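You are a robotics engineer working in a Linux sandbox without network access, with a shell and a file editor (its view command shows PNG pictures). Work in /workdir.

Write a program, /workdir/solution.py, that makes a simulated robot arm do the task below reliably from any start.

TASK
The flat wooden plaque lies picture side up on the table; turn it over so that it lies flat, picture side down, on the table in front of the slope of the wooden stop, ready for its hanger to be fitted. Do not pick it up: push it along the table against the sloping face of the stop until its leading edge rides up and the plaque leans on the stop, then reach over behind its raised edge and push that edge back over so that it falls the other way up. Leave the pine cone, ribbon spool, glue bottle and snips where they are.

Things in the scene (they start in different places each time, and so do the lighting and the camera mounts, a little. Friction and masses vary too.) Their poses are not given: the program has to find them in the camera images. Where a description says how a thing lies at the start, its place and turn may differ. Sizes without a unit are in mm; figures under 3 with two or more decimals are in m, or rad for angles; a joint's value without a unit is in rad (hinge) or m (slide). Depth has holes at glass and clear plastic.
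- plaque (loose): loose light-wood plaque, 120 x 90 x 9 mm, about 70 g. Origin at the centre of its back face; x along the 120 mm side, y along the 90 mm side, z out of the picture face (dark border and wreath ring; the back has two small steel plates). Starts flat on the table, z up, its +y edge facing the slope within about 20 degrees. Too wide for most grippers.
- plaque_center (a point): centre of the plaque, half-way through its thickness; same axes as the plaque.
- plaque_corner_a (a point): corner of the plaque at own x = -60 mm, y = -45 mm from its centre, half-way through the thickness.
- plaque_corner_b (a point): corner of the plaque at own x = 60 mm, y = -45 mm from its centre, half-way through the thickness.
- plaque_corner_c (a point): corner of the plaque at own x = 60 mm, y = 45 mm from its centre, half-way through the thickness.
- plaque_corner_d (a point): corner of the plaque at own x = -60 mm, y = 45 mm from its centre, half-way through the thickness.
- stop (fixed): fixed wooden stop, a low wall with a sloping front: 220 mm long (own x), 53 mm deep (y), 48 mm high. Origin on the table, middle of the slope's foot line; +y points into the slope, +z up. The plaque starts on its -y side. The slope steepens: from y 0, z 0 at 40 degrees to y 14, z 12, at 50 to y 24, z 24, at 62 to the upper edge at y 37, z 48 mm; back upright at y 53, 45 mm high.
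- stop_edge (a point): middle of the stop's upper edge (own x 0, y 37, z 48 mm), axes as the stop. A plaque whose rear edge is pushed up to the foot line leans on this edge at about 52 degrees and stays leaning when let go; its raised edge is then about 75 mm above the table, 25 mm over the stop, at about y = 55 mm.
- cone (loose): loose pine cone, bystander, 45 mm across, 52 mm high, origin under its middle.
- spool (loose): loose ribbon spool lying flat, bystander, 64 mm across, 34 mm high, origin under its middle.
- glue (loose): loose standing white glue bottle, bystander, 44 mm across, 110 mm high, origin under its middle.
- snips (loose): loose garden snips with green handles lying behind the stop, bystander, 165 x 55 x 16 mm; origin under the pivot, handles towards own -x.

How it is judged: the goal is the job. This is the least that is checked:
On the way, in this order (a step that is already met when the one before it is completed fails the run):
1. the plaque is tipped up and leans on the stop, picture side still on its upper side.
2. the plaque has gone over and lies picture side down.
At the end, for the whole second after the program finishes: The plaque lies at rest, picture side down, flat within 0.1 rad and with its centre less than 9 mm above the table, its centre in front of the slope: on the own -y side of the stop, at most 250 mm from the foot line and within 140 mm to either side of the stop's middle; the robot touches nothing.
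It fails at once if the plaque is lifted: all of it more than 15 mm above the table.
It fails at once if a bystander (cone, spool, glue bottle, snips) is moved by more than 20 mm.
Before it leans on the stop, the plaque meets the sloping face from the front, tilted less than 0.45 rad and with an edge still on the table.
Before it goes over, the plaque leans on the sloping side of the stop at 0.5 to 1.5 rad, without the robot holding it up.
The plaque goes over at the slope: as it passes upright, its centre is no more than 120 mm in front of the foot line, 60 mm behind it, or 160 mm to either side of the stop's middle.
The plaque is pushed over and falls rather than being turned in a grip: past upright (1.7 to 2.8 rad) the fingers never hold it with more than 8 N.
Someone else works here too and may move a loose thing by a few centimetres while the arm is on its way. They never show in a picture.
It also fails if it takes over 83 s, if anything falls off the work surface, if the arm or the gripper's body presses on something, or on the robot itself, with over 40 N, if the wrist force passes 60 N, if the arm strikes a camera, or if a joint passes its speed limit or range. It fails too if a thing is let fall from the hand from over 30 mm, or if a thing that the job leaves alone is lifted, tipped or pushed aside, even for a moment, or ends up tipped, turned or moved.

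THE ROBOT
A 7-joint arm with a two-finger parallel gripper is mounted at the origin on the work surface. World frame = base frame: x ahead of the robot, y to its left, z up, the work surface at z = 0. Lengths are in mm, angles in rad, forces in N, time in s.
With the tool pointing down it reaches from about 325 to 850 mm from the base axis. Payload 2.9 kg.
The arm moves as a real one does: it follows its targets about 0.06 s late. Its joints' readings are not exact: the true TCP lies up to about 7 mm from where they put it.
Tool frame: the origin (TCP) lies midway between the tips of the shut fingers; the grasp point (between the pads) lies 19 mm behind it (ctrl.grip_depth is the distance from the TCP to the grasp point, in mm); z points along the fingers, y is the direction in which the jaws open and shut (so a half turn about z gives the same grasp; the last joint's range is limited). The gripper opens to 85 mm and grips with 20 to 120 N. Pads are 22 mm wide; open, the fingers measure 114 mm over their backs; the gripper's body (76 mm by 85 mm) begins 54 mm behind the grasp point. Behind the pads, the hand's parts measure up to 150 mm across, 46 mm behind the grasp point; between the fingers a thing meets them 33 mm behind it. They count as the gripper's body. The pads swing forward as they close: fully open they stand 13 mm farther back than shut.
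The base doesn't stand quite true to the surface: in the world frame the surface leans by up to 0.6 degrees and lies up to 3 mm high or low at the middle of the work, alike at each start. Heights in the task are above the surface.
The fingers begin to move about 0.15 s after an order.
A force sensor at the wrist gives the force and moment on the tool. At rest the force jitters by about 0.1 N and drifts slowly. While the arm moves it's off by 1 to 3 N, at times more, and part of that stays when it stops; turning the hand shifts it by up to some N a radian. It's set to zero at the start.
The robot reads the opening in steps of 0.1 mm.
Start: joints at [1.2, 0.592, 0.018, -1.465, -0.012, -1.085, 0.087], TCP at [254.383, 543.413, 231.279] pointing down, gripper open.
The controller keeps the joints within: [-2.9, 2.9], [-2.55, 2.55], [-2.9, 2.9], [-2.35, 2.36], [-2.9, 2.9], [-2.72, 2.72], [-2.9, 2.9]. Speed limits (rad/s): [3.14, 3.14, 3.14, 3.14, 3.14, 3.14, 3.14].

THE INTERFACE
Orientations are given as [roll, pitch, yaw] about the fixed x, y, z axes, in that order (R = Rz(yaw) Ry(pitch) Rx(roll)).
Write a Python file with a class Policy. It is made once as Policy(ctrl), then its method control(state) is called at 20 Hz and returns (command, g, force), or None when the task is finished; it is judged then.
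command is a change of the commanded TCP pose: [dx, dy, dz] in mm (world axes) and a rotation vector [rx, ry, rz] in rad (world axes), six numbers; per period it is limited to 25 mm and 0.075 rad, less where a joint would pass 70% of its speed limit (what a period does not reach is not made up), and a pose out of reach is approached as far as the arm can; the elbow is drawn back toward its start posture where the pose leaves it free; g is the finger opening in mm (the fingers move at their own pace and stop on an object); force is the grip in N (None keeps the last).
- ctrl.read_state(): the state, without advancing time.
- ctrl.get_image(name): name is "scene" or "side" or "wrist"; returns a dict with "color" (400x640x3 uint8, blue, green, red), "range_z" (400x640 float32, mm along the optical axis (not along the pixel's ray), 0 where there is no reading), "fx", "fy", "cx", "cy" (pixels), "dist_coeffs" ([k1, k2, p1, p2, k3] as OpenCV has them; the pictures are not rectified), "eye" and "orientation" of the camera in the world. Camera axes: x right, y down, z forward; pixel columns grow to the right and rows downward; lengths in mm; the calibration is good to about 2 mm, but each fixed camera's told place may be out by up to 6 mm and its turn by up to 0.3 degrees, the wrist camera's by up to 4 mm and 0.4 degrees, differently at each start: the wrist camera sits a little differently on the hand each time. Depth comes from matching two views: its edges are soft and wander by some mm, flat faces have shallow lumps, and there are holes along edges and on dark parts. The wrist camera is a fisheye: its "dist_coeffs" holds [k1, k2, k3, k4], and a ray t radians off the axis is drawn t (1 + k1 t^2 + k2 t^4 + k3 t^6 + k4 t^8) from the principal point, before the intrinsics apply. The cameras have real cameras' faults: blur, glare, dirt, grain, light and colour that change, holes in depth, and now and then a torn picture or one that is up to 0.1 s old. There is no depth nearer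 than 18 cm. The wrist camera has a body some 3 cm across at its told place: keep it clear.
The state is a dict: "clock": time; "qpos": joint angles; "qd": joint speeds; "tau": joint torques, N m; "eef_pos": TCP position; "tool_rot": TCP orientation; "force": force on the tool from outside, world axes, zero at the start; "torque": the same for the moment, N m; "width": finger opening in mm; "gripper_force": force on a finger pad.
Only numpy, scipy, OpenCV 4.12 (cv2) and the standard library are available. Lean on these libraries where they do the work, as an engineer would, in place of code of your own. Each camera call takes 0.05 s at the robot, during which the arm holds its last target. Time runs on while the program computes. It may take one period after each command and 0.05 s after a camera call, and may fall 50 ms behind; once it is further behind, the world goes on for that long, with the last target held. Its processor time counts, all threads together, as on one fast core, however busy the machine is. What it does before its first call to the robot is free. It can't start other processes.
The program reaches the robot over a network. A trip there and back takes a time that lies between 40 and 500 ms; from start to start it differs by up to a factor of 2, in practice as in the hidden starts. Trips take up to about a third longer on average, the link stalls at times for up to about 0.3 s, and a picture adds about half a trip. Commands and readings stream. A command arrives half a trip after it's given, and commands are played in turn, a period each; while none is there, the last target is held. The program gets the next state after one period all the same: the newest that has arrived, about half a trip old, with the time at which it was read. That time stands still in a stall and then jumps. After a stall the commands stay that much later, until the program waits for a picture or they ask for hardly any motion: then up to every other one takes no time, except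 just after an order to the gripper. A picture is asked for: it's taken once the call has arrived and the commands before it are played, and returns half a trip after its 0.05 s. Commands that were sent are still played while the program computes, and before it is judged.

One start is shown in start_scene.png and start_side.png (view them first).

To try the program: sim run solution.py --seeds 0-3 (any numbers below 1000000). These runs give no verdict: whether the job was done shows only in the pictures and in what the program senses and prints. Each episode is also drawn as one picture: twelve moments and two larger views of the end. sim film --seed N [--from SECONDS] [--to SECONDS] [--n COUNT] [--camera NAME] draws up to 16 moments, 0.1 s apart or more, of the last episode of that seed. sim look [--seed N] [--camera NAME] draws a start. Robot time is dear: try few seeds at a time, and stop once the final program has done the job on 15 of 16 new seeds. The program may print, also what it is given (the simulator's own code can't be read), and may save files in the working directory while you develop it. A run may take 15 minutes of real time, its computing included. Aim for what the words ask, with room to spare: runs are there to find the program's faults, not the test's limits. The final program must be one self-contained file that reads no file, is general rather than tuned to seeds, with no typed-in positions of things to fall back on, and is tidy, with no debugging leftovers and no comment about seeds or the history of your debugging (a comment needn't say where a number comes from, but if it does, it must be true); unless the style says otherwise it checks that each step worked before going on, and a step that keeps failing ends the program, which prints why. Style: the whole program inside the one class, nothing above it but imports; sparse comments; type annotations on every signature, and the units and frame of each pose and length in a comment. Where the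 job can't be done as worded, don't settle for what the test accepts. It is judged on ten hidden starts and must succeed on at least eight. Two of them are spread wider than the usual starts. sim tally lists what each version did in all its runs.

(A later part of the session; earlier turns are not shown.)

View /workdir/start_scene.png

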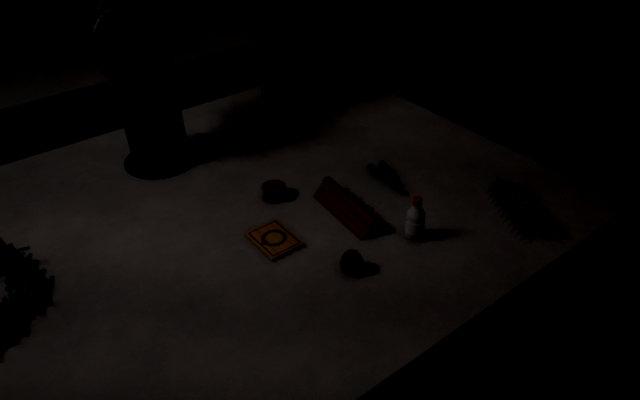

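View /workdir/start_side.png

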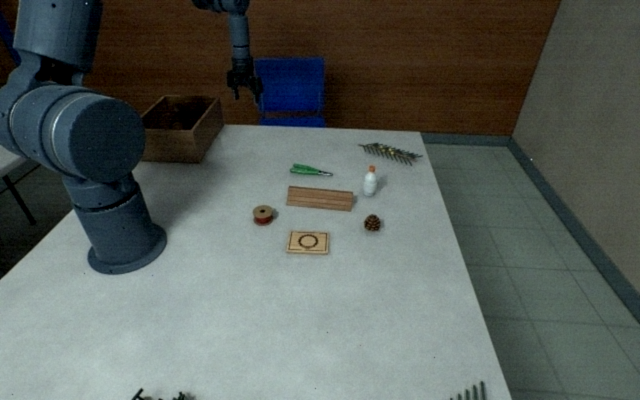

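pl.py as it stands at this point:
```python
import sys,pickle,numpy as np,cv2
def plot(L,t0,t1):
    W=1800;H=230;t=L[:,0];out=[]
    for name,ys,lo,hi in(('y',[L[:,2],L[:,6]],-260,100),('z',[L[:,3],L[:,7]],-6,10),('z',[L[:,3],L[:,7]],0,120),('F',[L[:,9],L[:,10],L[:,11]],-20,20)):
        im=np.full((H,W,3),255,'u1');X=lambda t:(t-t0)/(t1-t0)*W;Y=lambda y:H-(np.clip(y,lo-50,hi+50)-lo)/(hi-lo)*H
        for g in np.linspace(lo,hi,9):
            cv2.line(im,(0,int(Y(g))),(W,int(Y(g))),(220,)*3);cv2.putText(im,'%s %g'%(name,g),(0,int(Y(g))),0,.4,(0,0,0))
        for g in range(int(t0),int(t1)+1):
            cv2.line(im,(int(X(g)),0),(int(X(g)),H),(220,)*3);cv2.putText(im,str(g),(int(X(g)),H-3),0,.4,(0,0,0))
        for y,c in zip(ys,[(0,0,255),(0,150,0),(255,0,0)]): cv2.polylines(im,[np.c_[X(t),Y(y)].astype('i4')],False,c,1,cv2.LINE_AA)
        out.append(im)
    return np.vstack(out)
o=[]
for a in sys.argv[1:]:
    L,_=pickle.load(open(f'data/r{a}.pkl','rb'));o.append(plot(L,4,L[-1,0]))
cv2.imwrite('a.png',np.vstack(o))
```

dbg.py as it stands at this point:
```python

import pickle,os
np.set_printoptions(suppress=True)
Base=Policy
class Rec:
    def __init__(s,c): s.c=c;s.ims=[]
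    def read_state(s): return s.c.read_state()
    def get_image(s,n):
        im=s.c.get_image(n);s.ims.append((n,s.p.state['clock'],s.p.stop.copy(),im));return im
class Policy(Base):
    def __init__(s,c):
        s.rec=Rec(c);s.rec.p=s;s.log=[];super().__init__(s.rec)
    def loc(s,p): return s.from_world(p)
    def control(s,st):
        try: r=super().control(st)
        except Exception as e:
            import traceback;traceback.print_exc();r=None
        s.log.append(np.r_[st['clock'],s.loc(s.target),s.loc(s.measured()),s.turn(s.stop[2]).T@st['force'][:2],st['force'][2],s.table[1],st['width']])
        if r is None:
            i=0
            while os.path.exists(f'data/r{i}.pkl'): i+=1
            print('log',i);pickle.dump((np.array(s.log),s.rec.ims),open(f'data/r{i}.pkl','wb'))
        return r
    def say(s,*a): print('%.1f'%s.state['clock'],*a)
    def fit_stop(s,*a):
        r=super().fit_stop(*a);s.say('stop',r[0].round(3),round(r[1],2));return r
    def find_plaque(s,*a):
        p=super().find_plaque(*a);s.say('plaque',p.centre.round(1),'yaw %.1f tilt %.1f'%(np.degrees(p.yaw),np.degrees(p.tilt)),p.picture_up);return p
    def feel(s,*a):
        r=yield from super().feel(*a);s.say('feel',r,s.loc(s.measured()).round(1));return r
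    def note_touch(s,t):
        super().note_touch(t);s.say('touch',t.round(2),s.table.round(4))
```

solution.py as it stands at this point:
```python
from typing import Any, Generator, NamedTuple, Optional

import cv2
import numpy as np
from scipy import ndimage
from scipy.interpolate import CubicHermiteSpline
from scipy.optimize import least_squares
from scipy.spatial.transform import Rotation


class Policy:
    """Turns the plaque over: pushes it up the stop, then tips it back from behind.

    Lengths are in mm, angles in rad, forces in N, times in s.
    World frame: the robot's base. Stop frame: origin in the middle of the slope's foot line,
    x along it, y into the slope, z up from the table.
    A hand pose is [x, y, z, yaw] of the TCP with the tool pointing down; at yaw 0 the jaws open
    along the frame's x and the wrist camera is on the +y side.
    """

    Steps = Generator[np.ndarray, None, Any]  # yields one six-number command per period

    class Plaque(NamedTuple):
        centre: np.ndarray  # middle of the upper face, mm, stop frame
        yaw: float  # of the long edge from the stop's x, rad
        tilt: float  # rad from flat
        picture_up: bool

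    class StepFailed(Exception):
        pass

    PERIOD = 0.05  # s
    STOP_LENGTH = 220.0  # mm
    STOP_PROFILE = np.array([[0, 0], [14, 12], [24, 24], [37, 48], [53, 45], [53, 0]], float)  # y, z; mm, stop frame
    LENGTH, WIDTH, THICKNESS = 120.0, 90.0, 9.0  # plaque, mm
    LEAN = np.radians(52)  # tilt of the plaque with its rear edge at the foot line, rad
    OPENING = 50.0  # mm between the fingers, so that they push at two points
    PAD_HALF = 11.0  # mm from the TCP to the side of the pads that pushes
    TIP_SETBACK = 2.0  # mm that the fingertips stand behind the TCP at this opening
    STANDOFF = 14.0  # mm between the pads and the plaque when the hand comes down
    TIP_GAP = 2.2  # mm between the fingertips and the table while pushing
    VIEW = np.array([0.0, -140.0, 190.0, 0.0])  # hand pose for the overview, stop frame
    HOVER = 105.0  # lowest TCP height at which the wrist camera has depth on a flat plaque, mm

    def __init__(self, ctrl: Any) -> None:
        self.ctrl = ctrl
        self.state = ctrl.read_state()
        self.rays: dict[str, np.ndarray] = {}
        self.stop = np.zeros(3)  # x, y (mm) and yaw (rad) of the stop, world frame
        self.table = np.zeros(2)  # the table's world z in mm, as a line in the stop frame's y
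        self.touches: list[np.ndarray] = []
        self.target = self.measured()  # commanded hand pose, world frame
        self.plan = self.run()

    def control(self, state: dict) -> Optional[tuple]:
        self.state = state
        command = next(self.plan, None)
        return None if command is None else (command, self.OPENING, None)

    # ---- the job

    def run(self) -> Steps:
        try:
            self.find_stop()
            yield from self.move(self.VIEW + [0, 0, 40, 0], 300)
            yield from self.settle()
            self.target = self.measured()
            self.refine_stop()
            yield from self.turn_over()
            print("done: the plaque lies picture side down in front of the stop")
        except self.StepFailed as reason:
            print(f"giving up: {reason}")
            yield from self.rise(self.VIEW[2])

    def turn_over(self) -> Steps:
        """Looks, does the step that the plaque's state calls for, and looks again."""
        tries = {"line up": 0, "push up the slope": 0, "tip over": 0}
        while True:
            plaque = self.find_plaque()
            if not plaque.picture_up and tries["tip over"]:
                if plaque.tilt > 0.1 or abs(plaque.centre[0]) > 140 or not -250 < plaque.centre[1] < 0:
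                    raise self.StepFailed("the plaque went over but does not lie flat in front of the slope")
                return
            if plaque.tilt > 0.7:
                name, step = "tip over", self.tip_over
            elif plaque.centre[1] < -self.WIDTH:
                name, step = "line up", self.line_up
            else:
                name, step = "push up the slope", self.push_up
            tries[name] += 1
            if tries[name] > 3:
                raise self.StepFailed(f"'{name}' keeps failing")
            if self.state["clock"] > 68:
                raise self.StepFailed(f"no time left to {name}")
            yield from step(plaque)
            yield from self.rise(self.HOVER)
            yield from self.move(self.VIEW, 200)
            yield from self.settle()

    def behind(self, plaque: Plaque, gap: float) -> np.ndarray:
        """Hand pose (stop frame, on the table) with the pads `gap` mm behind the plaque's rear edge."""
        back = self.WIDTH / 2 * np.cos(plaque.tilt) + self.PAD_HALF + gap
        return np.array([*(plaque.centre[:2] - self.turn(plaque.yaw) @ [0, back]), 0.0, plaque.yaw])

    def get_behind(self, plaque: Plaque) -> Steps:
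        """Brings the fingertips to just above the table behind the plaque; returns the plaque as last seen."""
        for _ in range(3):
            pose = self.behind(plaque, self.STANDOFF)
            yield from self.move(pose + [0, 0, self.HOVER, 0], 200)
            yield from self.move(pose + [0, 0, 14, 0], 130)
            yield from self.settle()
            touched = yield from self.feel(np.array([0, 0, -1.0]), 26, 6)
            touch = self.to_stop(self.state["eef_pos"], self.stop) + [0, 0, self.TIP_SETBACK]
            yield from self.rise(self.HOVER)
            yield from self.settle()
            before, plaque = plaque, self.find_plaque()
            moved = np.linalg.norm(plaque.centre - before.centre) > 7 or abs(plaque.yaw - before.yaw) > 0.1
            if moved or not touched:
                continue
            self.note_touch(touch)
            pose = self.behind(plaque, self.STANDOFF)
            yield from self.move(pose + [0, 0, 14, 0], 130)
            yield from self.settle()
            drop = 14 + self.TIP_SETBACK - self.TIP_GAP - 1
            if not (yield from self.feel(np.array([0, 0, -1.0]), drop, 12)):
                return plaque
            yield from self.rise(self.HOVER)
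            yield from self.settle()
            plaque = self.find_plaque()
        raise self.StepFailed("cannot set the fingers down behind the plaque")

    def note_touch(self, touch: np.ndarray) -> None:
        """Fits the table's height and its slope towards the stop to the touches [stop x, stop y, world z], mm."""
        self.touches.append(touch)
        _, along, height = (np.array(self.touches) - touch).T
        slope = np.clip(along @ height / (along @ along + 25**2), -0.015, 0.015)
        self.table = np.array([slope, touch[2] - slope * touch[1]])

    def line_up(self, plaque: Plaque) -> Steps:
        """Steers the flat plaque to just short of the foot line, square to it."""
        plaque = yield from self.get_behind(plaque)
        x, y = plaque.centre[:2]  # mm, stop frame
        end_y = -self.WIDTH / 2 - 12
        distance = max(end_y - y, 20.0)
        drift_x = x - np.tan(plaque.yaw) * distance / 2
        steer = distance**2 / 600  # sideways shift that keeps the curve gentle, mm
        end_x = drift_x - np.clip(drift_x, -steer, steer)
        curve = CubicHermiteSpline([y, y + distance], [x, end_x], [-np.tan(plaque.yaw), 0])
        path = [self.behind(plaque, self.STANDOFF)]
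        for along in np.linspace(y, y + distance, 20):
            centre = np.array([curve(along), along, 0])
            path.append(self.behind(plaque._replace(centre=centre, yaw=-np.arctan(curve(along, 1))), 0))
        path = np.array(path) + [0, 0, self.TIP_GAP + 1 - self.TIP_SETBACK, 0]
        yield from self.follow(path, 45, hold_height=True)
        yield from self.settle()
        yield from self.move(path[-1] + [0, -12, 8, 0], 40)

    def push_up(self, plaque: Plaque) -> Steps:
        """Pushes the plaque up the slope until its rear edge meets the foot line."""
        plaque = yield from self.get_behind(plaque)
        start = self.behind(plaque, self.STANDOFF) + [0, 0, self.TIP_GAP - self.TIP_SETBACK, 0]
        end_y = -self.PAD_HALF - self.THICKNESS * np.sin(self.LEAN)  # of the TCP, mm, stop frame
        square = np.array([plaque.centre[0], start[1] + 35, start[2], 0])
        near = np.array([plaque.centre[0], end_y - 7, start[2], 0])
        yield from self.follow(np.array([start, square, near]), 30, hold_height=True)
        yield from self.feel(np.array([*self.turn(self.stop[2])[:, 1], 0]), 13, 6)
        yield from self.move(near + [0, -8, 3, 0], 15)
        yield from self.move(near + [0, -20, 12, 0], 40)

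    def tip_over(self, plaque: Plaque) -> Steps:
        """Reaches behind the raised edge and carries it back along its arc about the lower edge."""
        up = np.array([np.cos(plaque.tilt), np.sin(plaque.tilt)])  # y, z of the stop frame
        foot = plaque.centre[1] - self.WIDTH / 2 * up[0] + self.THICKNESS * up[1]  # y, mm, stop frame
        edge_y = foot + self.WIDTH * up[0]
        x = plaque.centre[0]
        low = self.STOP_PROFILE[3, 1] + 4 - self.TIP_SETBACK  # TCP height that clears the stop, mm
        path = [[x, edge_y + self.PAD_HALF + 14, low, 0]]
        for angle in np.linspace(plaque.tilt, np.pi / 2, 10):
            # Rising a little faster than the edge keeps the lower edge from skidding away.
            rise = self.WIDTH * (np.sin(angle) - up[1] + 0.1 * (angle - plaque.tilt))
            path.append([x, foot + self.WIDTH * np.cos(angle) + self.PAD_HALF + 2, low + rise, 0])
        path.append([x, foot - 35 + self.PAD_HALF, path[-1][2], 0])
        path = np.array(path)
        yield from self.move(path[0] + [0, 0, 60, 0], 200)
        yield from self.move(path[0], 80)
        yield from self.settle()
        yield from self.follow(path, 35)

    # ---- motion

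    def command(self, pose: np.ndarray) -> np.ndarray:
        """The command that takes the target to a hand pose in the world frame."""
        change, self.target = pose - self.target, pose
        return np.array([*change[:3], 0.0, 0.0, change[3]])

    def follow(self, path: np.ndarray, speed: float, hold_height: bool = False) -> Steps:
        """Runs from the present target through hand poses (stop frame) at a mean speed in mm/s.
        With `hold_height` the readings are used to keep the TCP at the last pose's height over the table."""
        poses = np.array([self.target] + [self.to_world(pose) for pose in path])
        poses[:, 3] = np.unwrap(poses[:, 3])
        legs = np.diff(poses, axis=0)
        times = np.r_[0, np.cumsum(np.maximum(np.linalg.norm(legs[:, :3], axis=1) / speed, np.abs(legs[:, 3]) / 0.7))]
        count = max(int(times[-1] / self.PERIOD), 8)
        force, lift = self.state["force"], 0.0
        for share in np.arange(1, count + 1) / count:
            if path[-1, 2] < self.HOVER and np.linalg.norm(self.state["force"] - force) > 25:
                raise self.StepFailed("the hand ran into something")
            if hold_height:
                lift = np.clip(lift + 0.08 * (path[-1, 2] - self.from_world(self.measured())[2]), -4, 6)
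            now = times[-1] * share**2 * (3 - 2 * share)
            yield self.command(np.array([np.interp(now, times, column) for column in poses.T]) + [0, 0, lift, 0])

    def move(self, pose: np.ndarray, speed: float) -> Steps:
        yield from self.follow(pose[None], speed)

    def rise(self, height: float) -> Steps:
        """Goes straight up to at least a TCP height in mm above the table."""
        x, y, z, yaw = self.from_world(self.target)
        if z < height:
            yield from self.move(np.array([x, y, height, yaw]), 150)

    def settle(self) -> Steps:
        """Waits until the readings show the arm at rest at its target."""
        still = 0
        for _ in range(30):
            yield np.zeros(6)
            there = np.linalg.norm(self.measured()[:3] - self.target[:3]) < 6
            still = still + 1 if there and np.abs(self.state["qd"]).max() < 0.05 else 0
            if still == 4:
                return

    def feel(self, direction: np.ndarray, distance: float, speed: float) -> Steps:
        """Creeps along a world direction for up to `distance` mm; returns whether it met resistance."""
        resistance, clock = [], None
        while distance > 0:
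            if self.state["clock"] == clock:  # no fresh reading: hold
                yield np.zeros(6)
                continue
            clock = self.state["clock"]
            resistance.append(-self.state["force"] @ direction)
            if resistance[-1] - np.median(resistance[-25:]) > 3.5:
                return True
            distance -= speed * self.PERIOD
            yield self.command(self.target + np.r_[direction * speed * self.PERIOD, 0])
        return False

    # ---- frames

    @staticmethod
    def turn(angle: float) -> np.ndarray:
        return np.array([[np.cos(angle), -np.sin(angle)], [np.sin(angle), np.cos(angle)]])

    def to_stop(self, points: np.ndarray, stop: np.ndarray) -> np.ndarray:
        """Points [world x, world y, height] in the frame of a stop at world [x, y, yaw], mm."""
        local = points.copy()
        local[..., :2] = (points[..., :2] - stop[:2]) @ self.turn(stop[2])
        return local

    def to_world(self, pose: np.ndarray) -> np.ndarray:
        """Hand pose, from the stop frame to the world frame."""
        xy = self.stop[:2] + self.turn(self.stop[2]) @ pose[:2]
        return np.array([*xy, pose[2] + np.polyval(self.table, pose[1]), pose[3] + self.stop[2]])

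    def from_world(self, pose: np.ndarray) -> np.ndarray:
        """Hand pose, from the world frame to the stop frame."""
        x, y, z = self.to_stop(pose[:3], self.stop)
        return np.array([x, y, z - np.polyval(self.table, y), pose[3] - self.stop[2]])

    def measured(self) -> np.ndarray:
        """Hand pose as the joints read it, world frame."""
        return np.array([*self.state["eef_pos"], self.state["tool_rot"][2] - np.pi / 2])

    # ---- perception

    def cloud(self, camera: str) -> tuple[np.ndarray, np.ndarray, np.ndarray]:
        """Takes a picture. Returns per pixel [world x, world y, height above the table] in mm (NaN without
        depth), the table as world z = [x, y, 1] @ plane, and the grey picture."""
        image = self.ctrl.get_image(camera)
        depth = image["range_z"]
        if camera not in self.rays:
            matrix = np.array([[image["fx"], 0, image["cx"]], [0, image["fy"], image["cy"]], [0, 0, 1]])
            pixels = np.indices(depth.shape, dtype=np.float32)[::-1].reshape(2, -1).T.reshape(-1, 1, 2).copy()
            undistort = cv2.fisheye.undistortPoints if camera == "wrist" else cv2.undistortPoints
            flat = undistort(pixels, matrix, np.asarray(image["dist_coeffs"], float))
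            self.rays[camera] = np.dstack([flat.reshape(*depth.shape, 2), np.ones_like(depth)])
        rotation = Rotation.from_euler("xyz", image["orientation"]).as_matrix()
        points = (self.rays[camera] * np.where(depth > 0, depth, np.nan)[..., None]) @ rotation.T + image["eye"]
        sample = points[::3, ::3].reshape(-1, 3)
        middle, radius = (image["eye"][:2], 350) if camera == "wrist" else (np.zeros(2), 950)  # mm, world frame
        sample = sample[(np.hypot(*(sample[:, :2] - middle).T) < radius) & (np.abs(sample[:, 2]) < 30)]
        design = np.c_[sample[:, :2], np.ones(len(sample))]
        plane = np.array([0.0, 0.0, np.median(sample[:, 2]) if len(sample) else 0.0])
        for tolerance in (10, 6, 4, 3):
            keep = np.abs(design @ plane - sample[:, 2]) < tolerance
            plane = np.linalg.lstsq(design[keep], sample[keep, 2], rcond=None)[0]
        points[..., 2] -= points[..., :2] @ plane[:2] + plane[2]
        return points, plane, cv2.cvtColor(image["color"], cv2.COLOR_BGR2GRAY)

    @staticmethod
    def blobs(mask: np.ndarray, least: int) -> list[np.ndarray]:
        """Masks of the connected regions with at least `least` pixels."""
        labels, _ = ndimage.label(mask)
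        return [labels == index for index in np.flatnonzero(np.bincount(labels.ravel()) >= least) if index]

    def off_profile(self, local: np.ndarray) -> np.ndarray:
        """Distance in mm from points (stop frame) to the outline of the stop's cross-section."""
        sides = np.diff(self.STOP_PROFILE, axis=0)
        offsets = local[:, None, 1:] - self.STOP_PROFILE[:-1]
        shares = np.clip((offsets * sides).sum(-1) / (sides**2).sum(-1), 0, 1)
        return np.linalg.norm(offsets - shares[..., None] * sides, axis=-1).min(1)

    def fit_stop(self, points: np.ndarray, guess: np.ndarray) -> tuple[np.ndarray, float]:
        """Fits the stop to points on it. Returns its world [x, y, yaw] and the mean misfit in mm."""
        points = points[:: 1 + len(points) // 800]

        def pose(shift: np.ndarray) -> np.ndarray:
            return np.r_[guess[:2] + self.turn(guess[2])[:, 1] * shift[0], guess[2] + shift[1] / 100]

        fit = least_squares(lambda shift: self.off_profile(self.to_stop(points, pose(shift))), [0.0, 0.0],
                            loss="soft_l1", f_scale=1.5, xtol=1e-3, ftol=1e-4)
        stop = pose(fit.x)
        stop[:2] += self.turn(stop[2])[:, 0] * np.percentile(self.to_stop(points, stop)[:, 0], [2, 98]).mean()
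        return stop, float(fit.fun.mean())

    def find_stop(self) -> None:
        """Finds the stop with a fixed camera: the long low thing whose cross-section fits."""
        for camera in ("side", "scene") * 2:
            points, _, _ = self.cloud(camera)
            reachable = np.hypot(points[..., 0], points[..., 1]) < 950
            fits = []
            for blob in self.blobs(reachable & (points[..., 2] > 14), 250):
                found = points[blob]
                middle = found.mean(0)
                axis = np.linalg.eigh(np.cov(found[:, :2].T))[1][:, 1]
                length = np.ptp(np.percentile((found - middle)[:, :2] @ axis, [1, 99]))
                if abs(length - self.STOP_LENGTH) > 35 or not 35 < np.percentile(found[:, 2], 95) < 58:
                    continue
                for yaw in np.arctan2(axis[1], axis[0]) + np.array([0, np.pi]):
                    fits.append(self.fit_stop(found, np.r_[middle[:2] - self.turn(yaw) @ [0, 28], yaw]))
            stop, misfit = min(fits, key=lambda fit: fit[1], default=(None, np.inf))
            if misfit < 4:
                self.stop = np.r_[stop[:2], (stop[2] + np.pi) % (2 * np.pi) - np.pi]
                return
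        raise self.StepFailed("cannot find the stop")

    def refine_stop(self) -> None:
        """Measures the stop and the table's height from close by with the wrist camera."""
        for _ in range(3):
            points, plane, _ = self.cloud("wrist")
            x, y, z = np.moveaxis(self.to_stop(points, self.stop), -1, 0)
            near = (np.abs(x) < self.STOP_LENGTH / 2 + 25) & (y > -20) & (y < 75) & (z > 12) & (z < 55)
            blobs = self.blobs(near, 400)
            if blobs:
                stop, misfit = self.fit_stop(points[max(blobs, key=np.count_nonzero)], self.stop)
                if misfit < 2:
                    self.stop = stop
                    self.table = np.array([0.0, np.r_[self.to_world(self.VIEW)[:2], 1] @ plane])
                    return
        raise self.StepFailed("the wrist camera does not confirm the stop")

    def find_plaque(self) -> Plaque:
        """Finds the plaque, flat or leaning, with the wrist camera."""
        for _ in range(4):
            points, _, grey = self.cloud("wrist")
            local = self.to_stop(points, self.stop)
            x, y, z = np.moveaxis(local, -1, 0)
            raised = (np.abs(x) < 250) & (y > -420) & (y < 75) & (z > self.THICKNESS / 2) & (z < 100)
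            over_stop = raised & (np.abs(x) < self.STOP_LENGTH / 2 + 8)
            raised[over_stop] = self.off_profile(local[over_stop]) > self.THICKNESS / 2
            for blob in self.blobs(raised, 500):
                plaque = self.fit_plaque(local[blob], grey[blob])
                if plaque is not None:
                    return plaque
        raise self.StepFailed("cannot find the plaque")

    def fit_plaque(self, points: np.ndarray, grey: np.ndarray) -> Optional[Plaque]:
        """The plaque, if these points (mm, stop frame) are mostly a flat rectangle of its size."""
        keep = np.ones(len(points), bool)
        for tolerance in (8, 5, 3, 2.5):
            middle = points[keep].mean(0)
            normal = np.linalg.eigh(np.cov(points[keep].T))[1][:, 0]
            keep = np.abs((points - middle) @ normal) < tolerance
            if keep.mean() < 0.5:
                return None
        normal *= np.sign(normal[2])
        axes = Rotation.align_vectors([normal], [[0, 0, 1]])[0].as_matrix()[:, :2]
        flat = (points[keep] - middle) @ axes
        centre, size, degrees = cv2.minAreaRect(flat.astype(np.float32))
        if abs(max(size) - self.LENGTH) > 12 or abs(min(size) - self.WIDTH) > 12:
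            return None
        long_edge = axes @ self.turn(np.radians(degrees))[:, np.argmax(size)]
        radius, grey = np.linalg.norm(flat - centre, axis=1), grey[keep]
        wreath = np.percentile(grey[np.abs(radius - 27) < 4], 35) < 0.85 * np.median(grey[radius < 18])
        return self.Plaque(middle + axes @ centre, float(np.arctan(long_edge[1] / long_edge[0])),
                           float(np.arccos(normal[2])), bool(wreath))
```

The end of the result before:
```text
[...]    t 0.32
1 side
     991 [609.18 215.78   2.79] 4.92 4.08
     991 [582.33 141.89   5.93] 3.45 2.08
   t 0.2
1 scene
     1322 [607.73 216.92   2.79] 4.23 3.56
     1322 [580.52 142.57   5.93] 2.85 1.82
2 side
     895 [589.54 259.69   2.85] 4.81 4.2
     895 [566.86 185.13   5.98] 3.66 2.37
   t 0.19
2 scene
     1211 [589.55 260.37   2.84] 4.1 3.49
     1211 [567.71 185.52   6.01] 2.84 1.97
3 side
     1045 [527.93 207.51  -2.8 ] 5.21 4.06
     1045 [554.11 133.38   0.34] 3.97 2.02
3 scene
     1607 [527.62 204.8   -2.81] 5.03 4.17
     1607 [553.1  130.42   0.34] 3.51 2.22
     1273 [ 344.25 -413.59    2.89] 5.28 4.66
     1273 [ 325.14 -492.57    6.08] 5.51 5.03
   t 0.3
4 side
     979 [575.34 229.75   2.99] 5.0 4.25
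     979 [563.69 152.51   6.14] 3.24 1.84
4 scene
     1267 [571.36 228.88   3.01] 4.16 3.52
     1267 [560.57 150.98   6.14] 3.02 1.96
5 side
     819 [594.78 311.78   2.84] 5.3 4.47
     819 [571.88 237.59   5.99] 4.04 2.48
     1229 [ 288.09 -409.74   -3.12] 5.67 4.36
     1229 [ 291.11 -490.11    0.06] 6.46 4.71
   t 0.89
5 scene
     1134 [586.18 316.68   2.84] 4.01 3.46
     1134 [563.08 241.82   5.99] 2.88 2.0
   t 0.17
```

```bash
cd /workdir; python3 - <<'E'
s=open('solution.py').read()
def rep(a,b):
    global s
    assert s.count(a)==1,a
    s=s.replace(a,b)
rep("the mean misfit","the median misfit");rep("float(fit.fun.mean())","float(np.median(fit.fun))")
rep("misfit < 4:","misfit < 3.2:");rep("misfit < 2:","misfit < 1.8:")
rep('''        pass

''','''        """The job cannot go on."""

    class Bumped(StepFailed):
        """The hand met more force than pushing the plaque takes."""

''')
rep("    TIP_GAP = 2.2 ","    TIP_GAP = 3.0 ")
rep("self.VIEW + [0, 0, 40, 0], 300","self.WIDE_VIEW, 250")
rep("    HOVER = 105.0","    WIDE_VIEW = np.array([0.0, -180.0, 240.0, 0.0])  # the same from farther off, stop frame\n    HOVER = 105.0")
a=s.index("    def turn_over(");b=s.index("    def behind(")
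s=s[:a]+'''    def turn_over(self) -> Steps:
        """Looks, does the step that the plaque's state calls for, and looks again."""
        tries = {"line up": 0, "push up the slope": 0, "tip over": 0}
        while True:
            plaque = yield from self.look()
            if not plaque.picture_up and tries["tip over"]:
                if plaque.tilt > 0.1 or abs(plaque.centre[0]) > 140 or not -250 < plaque.centre[1] < 0:
                    raise self.StepFailed("the plaque went over but does not lie flat in front of the slope")
                return
            if plaque.tilt > 0.75:
                name, step = "tip over", self.tip_over
            elif plaque.centre[1] < -80:
                name, step = "line up", self.line_up
            else:
                name, step = "push up the slope", self.push_up
            tries[name] += 1
            if tries[name] > 3:
                raise self.StepFailed(f"'{name}' keeps failing")
            if self.state["clock"] > self.LAST_START:
                raise self.StepFailed(f"no time left to {name}")
            try:
                yield from step(plaque)
            except self.Bumped as reason:
                print(f"{name}: {reason}; looking again")
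            yield from self.rise(self.HOVER + 20)
            yield from self.move(self.VIEW, 180)

    def look(self) -> Steps:
        """Returns the plaque as seen from where the hand is or, failing that, from farther off."""
        yield from self.settle()
        plaque = self.find_plaque()
        if plaque is None:
            yield from self.move(self.WIDE_VIEW, 180)
            yield from self.settle()
            plaque = self.find_plaque()
        if plaque is None:
            raise self.StepFailed("cannot find the plaque")
        return plaque

'''+s[b:]
a=s.index("    def get_behind(");b=s.index("    def note_touch(")
s=s[:a]+'''    def get_behind(self, plaque: Plaque) -> Steps:
        """Brings the fingertips to just above the table behind the plaque; returns the plaque as last seen."""
        down = np.array([0, 0, -1.0])
        slow_from = 16.0  # TCP height below which the fingers could land on the plaque, mm
        for _ in range(3):
            hover = self.HOVER + self.WIDTH * np.sin(plaque.tilt)
            pose = self.behind(plaque, self.STANDOFF)
            yield from self.move(pose + [0, 0, hover, 0], 180)
            yield from self.move(pose + [0, 0, slow_from, 0], 110)
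            yield from self.settle()
            touched = yield from self.feel(down, slow_from + 12, 6)
            touch = self.to_stop(self.state["eef_pos"], self.stop) + [0, 0, self.TIP_SETBACK]
            yield from self.rise(hover)
            before, plaque = plaque, (yield from self.look())
            moved = np.linalg.norm(plaque.centre - before.centre) > 7 or abs(plaque.yaw - before.yaw) > 0.1
            if moved or not touched:
                continue
            self.note_touch(touch)
            pose = self.behind(plaque, self.STANDOFF)
            yield from self.move(pose + [0, 0, slow_from, 0], 110)
            yield from self.settle()
            # The hand sags as it sets off sideways, so it stops 2 mm above the pushing height.
            if not (yield from self.feel(down, slow_from + self.TIP_SETBACK - self.TIP_GAP - 2, 12)):
                return plaque
            yield from self.rise(hover)
            plaque = yield from self.look()
        raise self.StepFailed("cannot set the fingers down behind the plaque")

'''+s[b:]
rep('''        path = [self.behind(plaque, self.STANDOFF)]
''','''        path = []
''')
rep("self.TIP_GAP + 1 - self.TIP_SETBACK","self.TIP_GAP + 0.5 - self.TIP_SETBACK")
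rep("np.array([start, square, near]), 30","np.array([square, near]), 28")
rep(''', 0]), 13, 6)
        yield from self.move(near + [0, -8, 3, 0], 15)
        yield from self.move(near + [0, -20, 12, 0], 40)
''',''', 0]), 14, 6)
        yield from self.move(self.from_world(self.target) + [0, -22, 16, 0], 25)
''')
rep("self.STOP_PROFILE[3, 1] + 4","self.STOP_PROFILE[3, 1] + 6")
rep("edge_y + self.PAD_HALF + 14","edge_y + self.PAD_HALF + self.STANDOFF + 2")
rep('''        yield from self.move(path[0] + [0, 0, 60, 0], 200)
        yield from self.move(path[0], 80)
''','''        yield from self.move(path[0] + [0, 0, 70, 0], 160)
        yield from self.move(path[0], 60)
''')
rep('''            if path[-1, 2] < self.HOVER and np.linalg.norm(self.state["force"] - force) > 25:
                raise self.StepFailed("the hand ran into something")
            if hold_height:
                lift = np.clip(lift + 0.08 * (path[-1, 2] - self.from_world(self.measured())[2]), -4, 6)
''','''            load = self.state["force"] - force
            if path[-1, 2] < self.HOVER and np.linalg.norm(load) > 25:
                raise self.Bumped("the hand ran into something")
            if hold_height:
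                sag = path[-1, 2] - self.from_world(self.measured())[2]
                dragging = load[2] > 4 and sag > self.TIP_GAP - 1
                lift = np.clip(lift + 0.07 * sag + 0.4 * dragging, -4, 8)
''')
rep("    STOP_LENGTH =","    LAST_START = 66.0  # s; a step begun later might overrun the time allowed\n    STOP_LENGTH =")
rep('''def find_plaque(self) -> Plaque:
        """Finds the plaque, flat or leaning, with the wrist camera."""
        for _ in range(4):''','''def find_plaque(self) -> Optional[Plaque]:
        """Finds the plaque, flat or leaning, with the wrist camera."""
        for _ in range(3):''')
rep('''                    return plaque
        raise self.StepFailed("cannot find the plaque")''','''                    return plaque
        return None''')
a=s.index("        radius, grey = ")
s=s[:a]+'''        yaw = float(np.arctan(long_edge[1] / long_edge[0]))
        picture_up = self.wreath_contrast(flat - centre, grey[keep]) < 0.85
        return self.Plaque(middle + axes @ centre, yaw, float(np.arccos(normal[2])), picture_up)

    @staticmethod
    def wreath_contrast(flat: np.ndarray, grey: np.ndarray) -> float:
        """Brightness where the wreath would be over that just inside it; `flat` is in mm from the face's middle.
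        Compared sector by sector, so that the edge of a shadow does not pass for the wreath."""
        radius = np.linalg.norm(flat, axis=1)
        sector = np.floor(np.arctan2(flat[:, 1], flat[:, 0]) / (np.pi / 4))
        ratios = []
        for index in range(-4, 4):
            ring = grey[(sector == index) & (radius > 24) & (radius < 32)]
            inside = grey[(sector == index) & (radius > 8) & (radius < 20)]
            if len(ring) and len(inside):
                ratios.append(np.percentile(ring, 25) / max(np.median(inside), 1))
        return float(np.median(ratios))
'''
open('solution.py','w').write(s)
s=open('dbg.py').read()
s=s.replace("p=super().find_plaque(*a);s.say(","p=super().find_plaque(*a)\n        if p is None: s.say('NO PLAQUE');return p\n        s.say(").replace("p.picture_up);","p.picture_up,s.wc);")
s+="    def wreath_contrast(s,*a):\n        r=Base.wreath_contrast(*a);s.wc=round(r,2);return r\n"
open('dbg.py','w').write(s)
E
cat solution.py dbg.py > t.py; sim run t.py --seeds 1-4
```

```text
seed 1: ran (43.89 s)
  peaks (forces smoothed over 0.04 s; joint_speed as a share of its limit): {'wrist_N': 15.35, 'joint_speed': 0.38}
  printed:
    0.0 stop [528.169 207.027  -2.814] 3.97
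    0.0 stop [553.498 132.413   0.326] 1.97
    3.2 stop [550.341 129.067   0.327] 0.86
    3.6 plaque [  -9.5 -150.9    9. ] yaw -3.1 tilt 0.1 True 0.51
    8.8 feel True [ -12.9 -220.5   -1.5   -0.1]
    9.8 plaque [  -9.1 -149.5    9.1] yaw -3.1 tilt 0.1 True 0.45
    9.8 touch [ -12.92 -220.5     3.62] [0.     3.6213]
    12.3 feel False [ -11.7 -218.8    4.4   -0.1]
    16.9 plaque [  0.3 -63.2   9.1] yaw 1.1 tilt 0.1 True 0.51
    22.0 feel True [   3.1 -132.9   -2.9    0. ]
    23.0 plaque [  1.  -63.1   9.1] yaw 0.7 tilt 0.1 True 0.46
    23.0 touch [   3.12 -132.87    2.72] [-0.0095  1.464 ]
    25.4 feel False [   1.8 -133.1    4.3    0. ]
    31.6 feel False [  1.6 -12.5   1.3   0. ]
    34.5 plaque [-0.4 20.9 41.5] yaw 0.1 tilt 51.5 True 0.51
    42.3 plaque [  0.2 -55.4   9. ] yaw 0.2 tilt 0.1 False 0.99
    done: the plaque lies picture side down in front of the stop
    log 4
seed 2: ran (43.61 s)
  peaks (forces smoothed over 0.04 s; joint_speed as a share of its limit): {'wrist_N': 18.04, 'joint_speed': 0.29}
  printed:
    0.0 stop [588.597 261.225   2.867] 4.23
    0.0 stop [567.159 186.062   6.   ] 2.28
    2.9 stop [568.11  181.628  -0.273] 0.87
    3.3 plaque [   3.5 -131.6    9.1] yaw -15.7 tilt 0.2 True 0.57
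    8.6 feel True [ -14.9 -199.3   -2.7   -0.3]
    9.7 plaque [   0.5 -130.8    9.1] yaw -15.3 tilt 0.1 True 0.57
    9.7 touch [ -14.92 -199.31    2.54] [0.     2.5416]
    12.1 feel False [ -16.9 -198.4    4.6   -0.3]
    16.4 plaque [  2.  -61.7   9.1] yaw -0.3 tilt 0.0 True 0.56
    21.7 feel True [   2.8 -131.8   -2.4   -0. ]
    22.8 plaque [  1.1 -61.3   9.1] yaw 0.4 tilt 0.1 True 0.54
    22.8 touch [   2.85 -131.81    2.17] [-0.0048  1.5436]
    25.3 feel False [   1.9 -131.8    5.1    0. ]
    31.4 feel False [  2.1 -13.9   1.1  -0. ]
    34.2 plaque [ 0.7 20.6 40.8] yaw 0.2 tilt 52.2 True 0.72
    42.0 plaque [  0.8 -54.1   9. ] yaw -0.4 tilt 0.2 False 0.99
    done: the plaque lies picture side down in front of the stop
    log 6
seed 3: ran (43.89 s)
  peaks (forces smoothed over 0.04 s; joint_speed as a share of its limit): {'wrist_N': 19.83, 'joint_speed': 0.36}
  printed:
    0.0 stop [495.441 234.622  -3.073] 4.07
    0.0 stop [500.61  156.373   0.061] 2.17
    3.0 stop [501.801 157.786   0.074] 0.9
    3.4 plaque [ -20.8 -149.3    8.9] yaw -11.7 tilt 0.1 True 0.48
    9.1 feel True [ -35.  -217.6   -4.8   -0.2]
    10.1 plaque [ -21. -148.    9.] yaw -12.1 tilt 0.0 True 0.45
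    10.1 touch [ -34.98 -217.58    2.92] [0.     2.9196]
    12.6 feel False [ -34.8 -216.3    4.4   -0.2]
    17.3 plaque [  0.6 -58.4   9. ] yaw 0.2 tilt 0.1 True 0.5
    22.3 feel True [   1.9 -128.1   -2.7    0. ]
    23.4 plaque [  0.6 -57.3   9. ] yaw 0.4 tilt 0.0 True 0.46
    23.4 touch [   1.86 -128.11    2.2 ] [-0.0074  1.2502]
    25.8 feel False [   1.4 -127.     4.2    0. ]
    31.7 feel True [  1.4 -13.3   1.2   0. ]
    34.5 plaque [ 0.8 21.3 41.3] yaw -0.1 tilt 51.5 True 0.45
    42.3 plaque [  1.7 -52.7   8.9] yaw -0.0 tilt 0.1 False 0.97
    done: the plaque lies picture side down in front of the stop
    log 5
seed 4: ran (43.3 s)
  peaks (forces smoothed over 0.04 s; joint_speed as a share of its limit): {'wrist_N': 22.4, 'joint_speed': 0.29}
  printed:
    0.0 stop [593.862 311.695   2.84 ] 4.79
    0.0 stop [571.27  237.159   5.996] 2.5
    0.0 stop [ 275.111 -408.46    -3.003] 4.1
    0.0 stop [ 285.312 -490.7      0.107] 4.63
    2.7 stop [575.364 240.606  -0.278] 0.85
    3.1 plaque [   6.8 -153.2    9.2] yaw -11.4 tilt 0.2 True 0.54
    8.1 feel True [  -6.3 -222.5    1.    -0.2]
    9.2 plaque [   5.6 -152.3    9.1] yaw -11.3 tilt 0.1 True 0.48
    9.2 touch [  -6.32 -222.52    2.28] [0.     2.2806]
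    11.7 feel False [  -6.7 -221.4    4.8   -0.2]
    16.6 plaque [ -1.5 -59.    9.1] yaw 1.3 tilt 0.1 True 0.51
    21.6 feel True [   1.5 -130.1   -2.5    0. ]
    22.6 plaque [ -1.1 -58.6   9.1] yaw 0.3 tilt 0.1 True 0.48
    22.6 touch [   1.49 -130.14    1.76] [-0.0052  1.0783]
    25.1 feel False [   0.2 -129.3    4.6    0. ]
    31.0 feel True [  0.2 -15.3   1.1   0. ]
    33.7 plaque [-2.7 21.  41.4] yaw 0.3 tilt 51.7 True 0.52
    41.6 plaque [ -2.2 -54.3   9.1] yaw 0.5 tilt 0.2 False 0.97
    done: the plaque lies picture side down in front of the stop
    log 3
seed 1 drawn, picture: /workdir/pics/film_17_1.png
seed 2 drawn, picture: /workdir/pics/film_17_2.png
seed 3 drawn, picture: /workdir/pics/film_17_3.png
seed 4 drawn, picture: /workdir/pics/film_17_4.png
4 run
```

```bash
cd /workdir; python3 pl.py 4 3; sim film --seed 2 --from 37.3 --to 40.6 --n 12 --camera scene
```

View /workdir/a.png

View /workdir/pics/part_2_2.png

```text
picture: /workdir/pics/part_2_2.png
```

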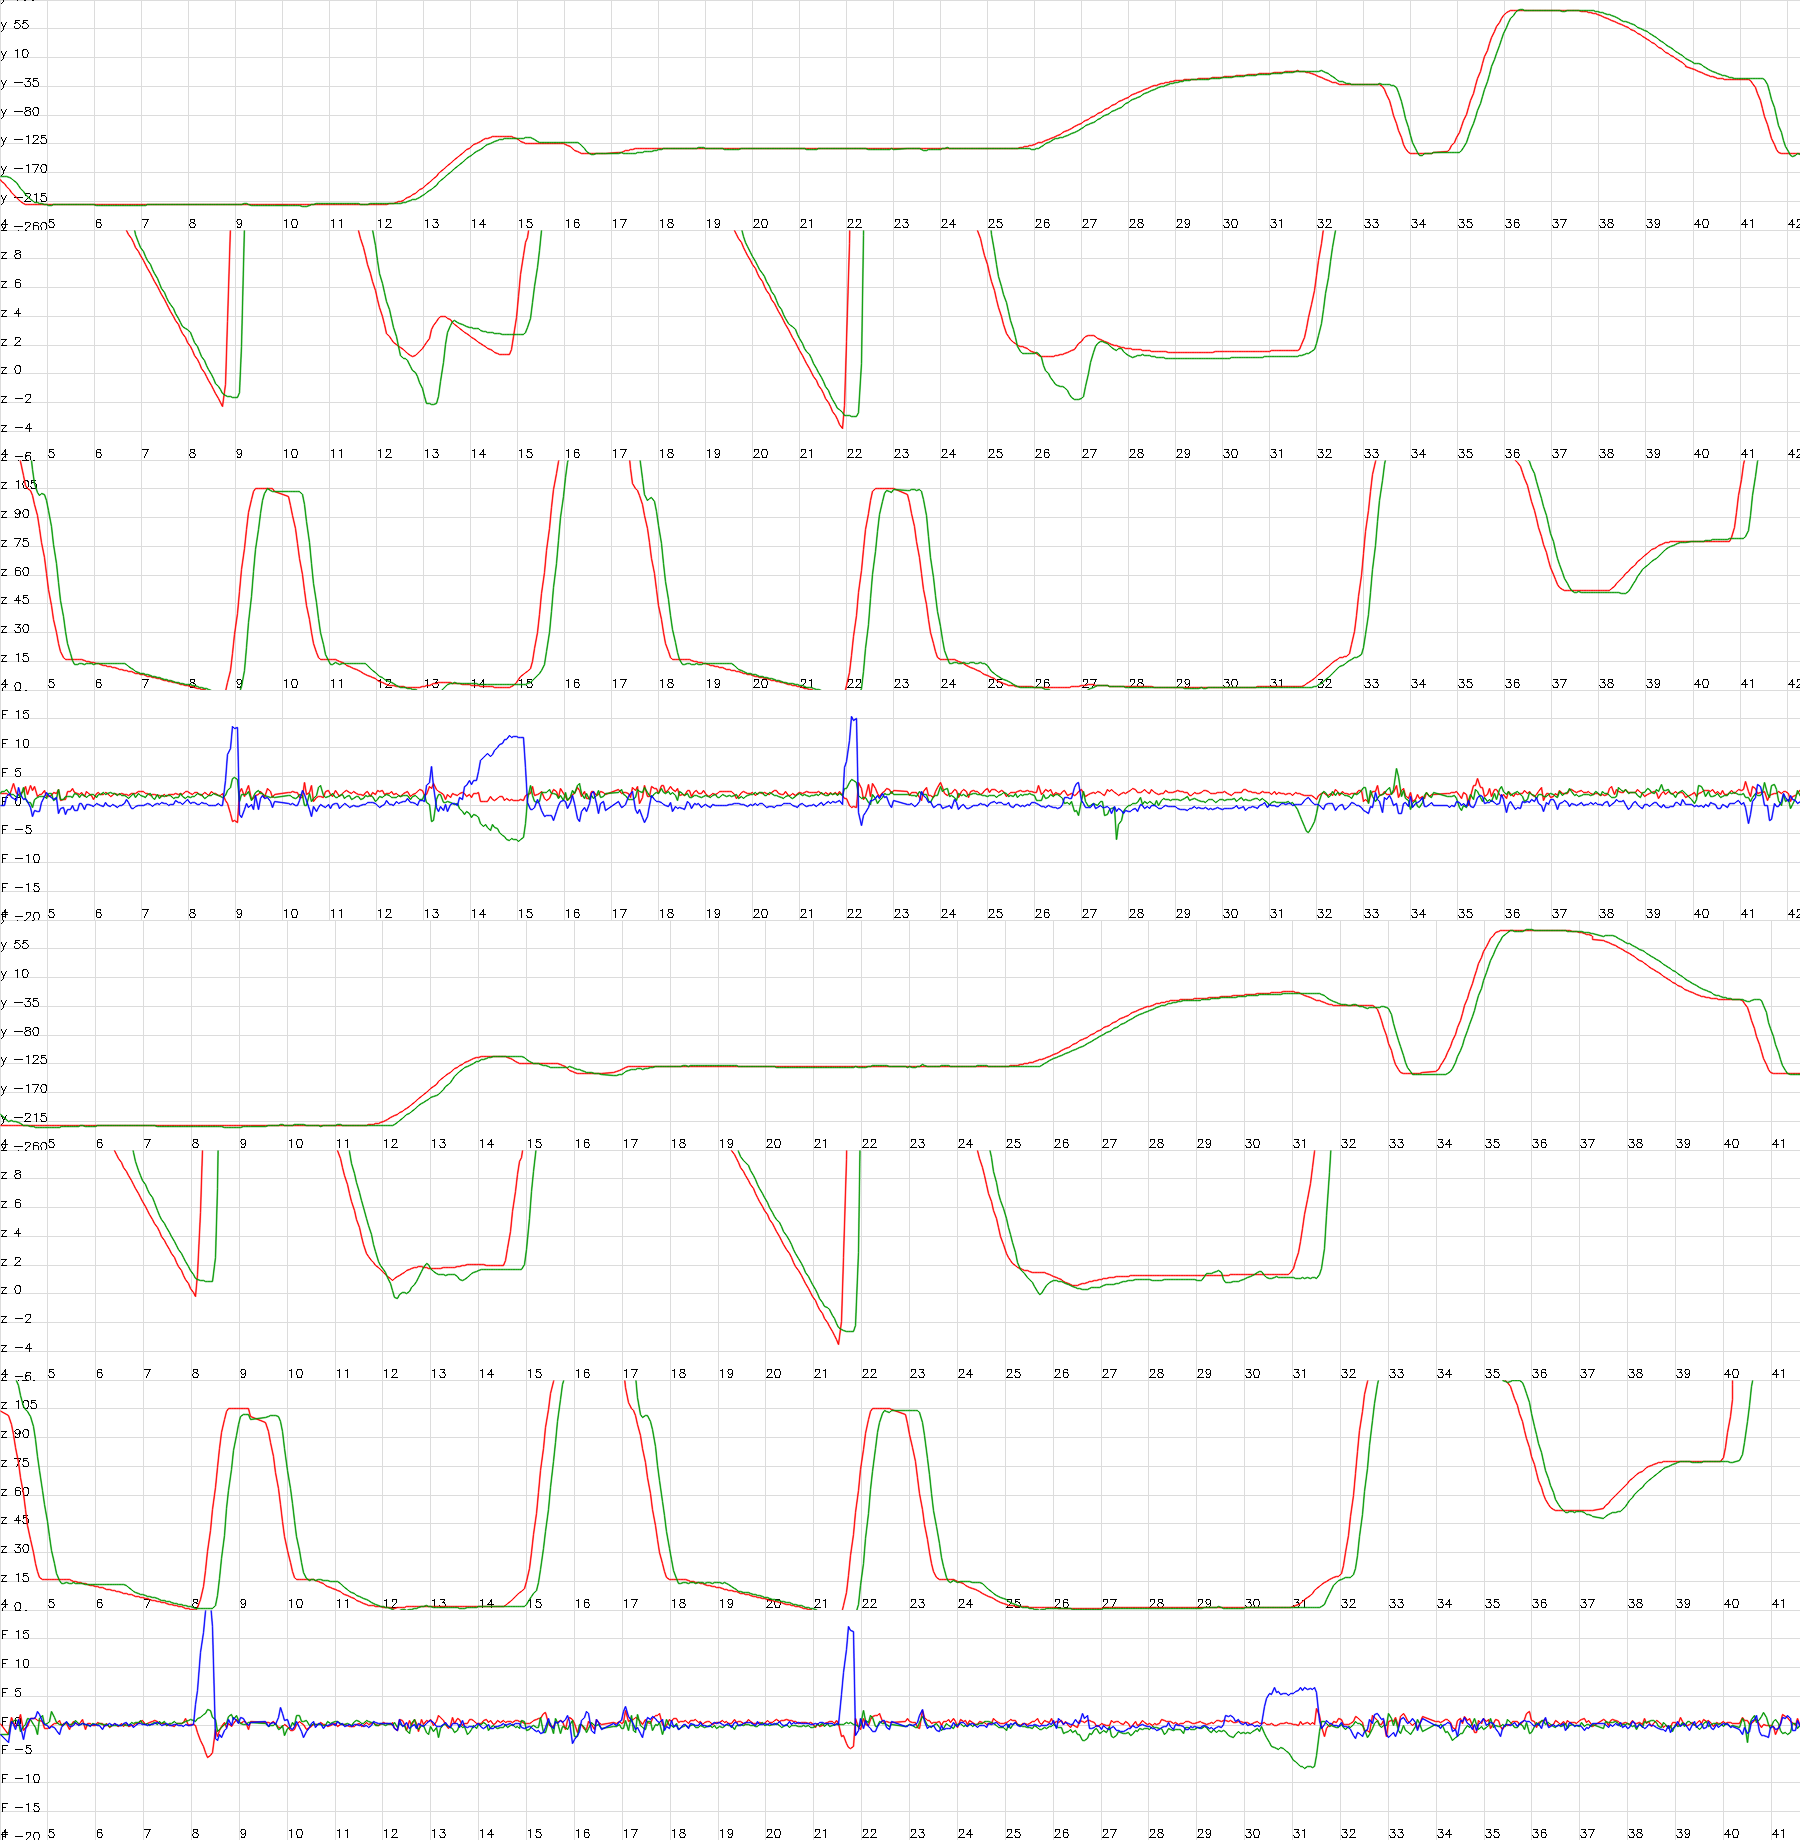

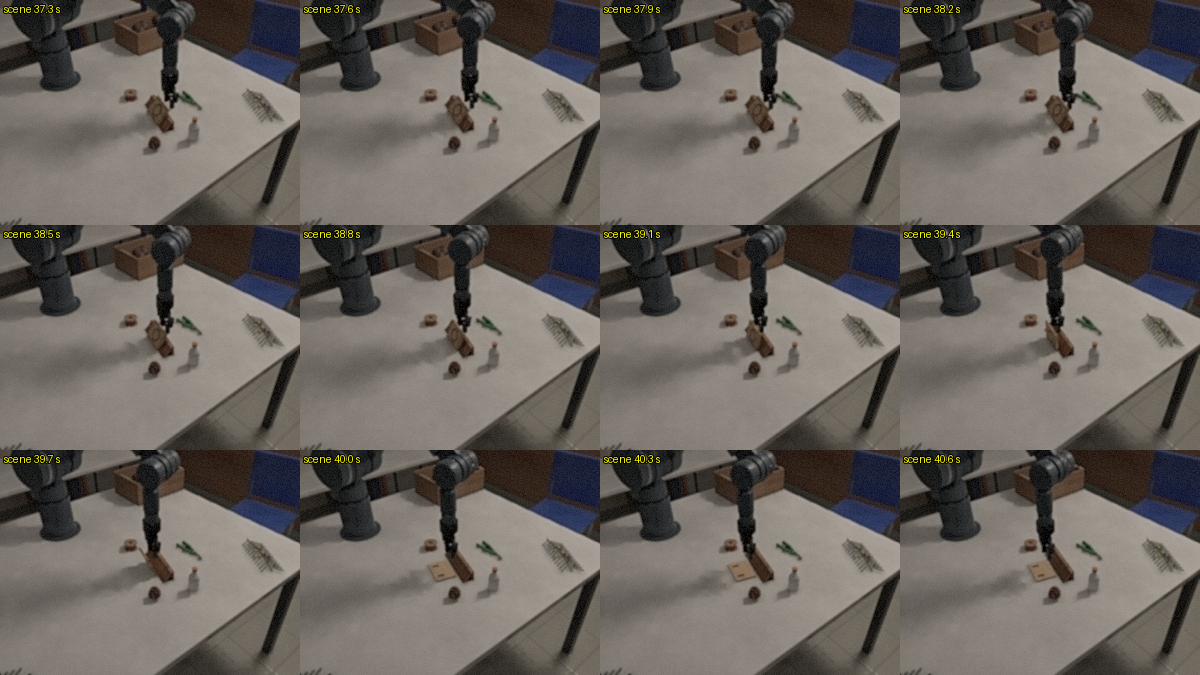

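```bash
cd /workdir; python3 - <<'E'
s=open('solution.py').read()
def rep(a,b):
    global s
    assert s.count(a)==1,a
    s=s.replace(a,b)
a=s.index("        force, lift = ");b=s.index("    def move(")
s=s[:a]+'''        shares = np.arange(1, count + 1) / count
        samples = np.array([np.interp(times[-1] * shares**2 * (3 - 2 * shares), times, axis) for axis in poses.T]).T
        force, lift = self.state["force"], 0.0
        for index, pose in enumerate(samples):
            load = self.state["force"] - force
            if path[-1, 2] < self.HOVER and np.linalg.norm(load) > 25:
                raise self.Bumped("the hand ran into something")
            if hold_height and index >= self.LAG:
                sag = samples[index - self.LAG, 2] - self.state["eef_pos"][2]
                pressing = load[2] > 4 and sag > -2  # on the table, or on the plaque's edge by friction
                lift = np.clip(lift + (0.35 if pressing else 0.07 * sag), -4, 8)
            yield self.command(pose + [0, 0, lift, 0])

'''+s[b:]
rep("keep the TCP at the last pose's height over the table.","keep the TCP at the path's height.")
rep("    LAST_START =","    LAG = 5  # periods from a command until the readings show it, roughly\n    LAST_START =")
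rep("slow_from + 12, 6)","slow_from + 12, 5)")
rep(", 0]), 14, 6)",", 0]), 15, 6)")
open('solution.py','w').write(s)
E
cat > inj.py <<'E'

B2=Policy
class Policy(B2):
    n=0;tips=0
    def find_plaque(s):
        p=super().find_plaque();s.n+=1
        if s.n==1: p=p._replace(centre=p.centre+[15,32,0]);s.say('INJECT shift')
        return p
    def tip_over(s,p):
        s.tips+=1
        if s.tips==1 and s.stop[2]>0:
            s.say('INJECT short tip')
            x=p.centre[0]
            yield from s.move(np.array([x,82,125,0.]),160);yield from s.move(np.array([x,82,55,0.]),60)
            yield from s.move(np.array([x,50,55,0.]),30);yield from s.settle();yield from s.move(np.array([x,82,55,0.]),60)
        else: yield from super().tip_over(p)
E
cat solution.py dbg.py inj.py > t.py; sim run t.py --seeds 1-2
```

```text
seed 1: ran (56.42 s)
  peaks (forces smoothed over 0.04 s; joint_speed as a share of its limit): {'wrist_N': 17.5, 'joint_speed': 0.38}
  printed:
    0.0 stop [528.169 207.027  -2.814] 3.97
    0.0 stop [553.498 132.413   0.326] 1.97
    3.2 stop [550.341 129.067   0.327] 0.86
    3.6 plaque [  -9.5 -150.9    9. ] yaw -3.1 tilt 0.1 True 0.51
    3.6 INJECT shift
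    7.5 feel True [   1.6 -188.3    7.2   -0.1]
    8.5 plaque [  -8.5 -149.6    9.1] yaw -3.1 tilt 0.1 True 0.46
    13.9 feel True [ -12.4 -218.7   -1.6   -0.1]
    14.9 plaque [  -8.9 -149.5    9.1] yaw -3.0 tilt 0.0 True 0.45
    14.9 touch [ -12.37 -218.7     3.57] [0.     3.5727]
    17.3 feel False [ -12.2 -218.4    4.1   -0. ]
    21.9 plaque [  0.5 -64.6   9.1] yaw 0.9 tilt 0.1 True 0.5
    27.7 feel True [   2.7 -134.2   -2.8    0. ]
    28.7 plaque [  0.9 -63.8   9.1] yaw 0.8 tilt 0.0 True 0.46
    28.7 touch [   2.69 -134.19    2.72] [-0.0092  1.4858]
    31.2 feel False [   2.  -133.     4.3    0. ]
    37.5 feel True [  1.5 -12.2   1.4   0. ]
    40.4 plaque [ 1.3 20.5 41.1] yaw -0.1 tilt 51.5 True 0.51
    40.4 INJECT short tip
    47.0 plaque [ 1.2 20.7 41.4] yaw 0.2 tilt 51.4 True 0.52
    54.8 plaque [  1.4 -55.1   9. ] yaw 0.1 tilt 0.1 False 0.98
    done: the plaque lies picture side down in front of the stop
    log 8
seed 2: ran (49.84 s)
  peaks (forces smoothed over 0.04 s; joint_speed as a share of its limit): {'wrist_N': 15.19, 'joint_speed': 0.29}
  printed:
    0.0 stop [588.597 261.225   2.867] 4.23
    0.0 stop [567.159 186.062   6.   ] 2.28
    2.9 stop [568.11  181.628  -0.273] 0.87
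    3.3 plaque [   3.5 -131.6    9.1] yaw -15.7 tilt 0.2 True 0.57
    3.3 INJECT shift
    7.4 feel True [   0.4 -167.2    6.2   -0.3]
    8.4 plaque [   1.4 -131.3    9.1] yaw -15.7 tilt 0.0 True 0.5
    14.0 feel True [ -16.9 -198.7   -2.7   -0.3]
    15.0 plaque [   1.5 -130.9    9.1] yaw -15.0 tilt 0.1 True 0.55
    15.0 touch [ -16.89 -198.67    2.55] [0.     2.5483]
    17.6 feel False [ -16.5 -198.6    5.4   -0.3]
    22.2 plaque [  1.6 -62.6   9. ] yaw -0.3 tilt 0.1 True 0.57
    27.9 feel True [   2.3 -133.2   -2.4   -0. ]
    28.9 plaque [  0.7 -61.3   9.1] yaw -0.1 tilt 0.1 True 0.54
    28.9 touch [   2.31 -133.18    2.2 ] [-0.0047  1.5731]
    31.4 feel False [   1.  -131.4    4.5   -0. ]
    37.7 feel False [  1.6 -13.    1.   -0. ]
    40.5 plaque [ 0.6 20.8 41.2] yaw 0.0 tilt 51.8 True 0.72
    48.3 plaque [  0.9 -54.1   9. ] yaw -0.3 tilt 0.1 False 0.99
    done: the plaque lies picture side down in front of the stop
    log 7
seed 1 drawn, picture: /workdir/pics/film_19_1.png
seed 2 drawn, picture: /workdir/pics/film_19_2.png
2 run
```

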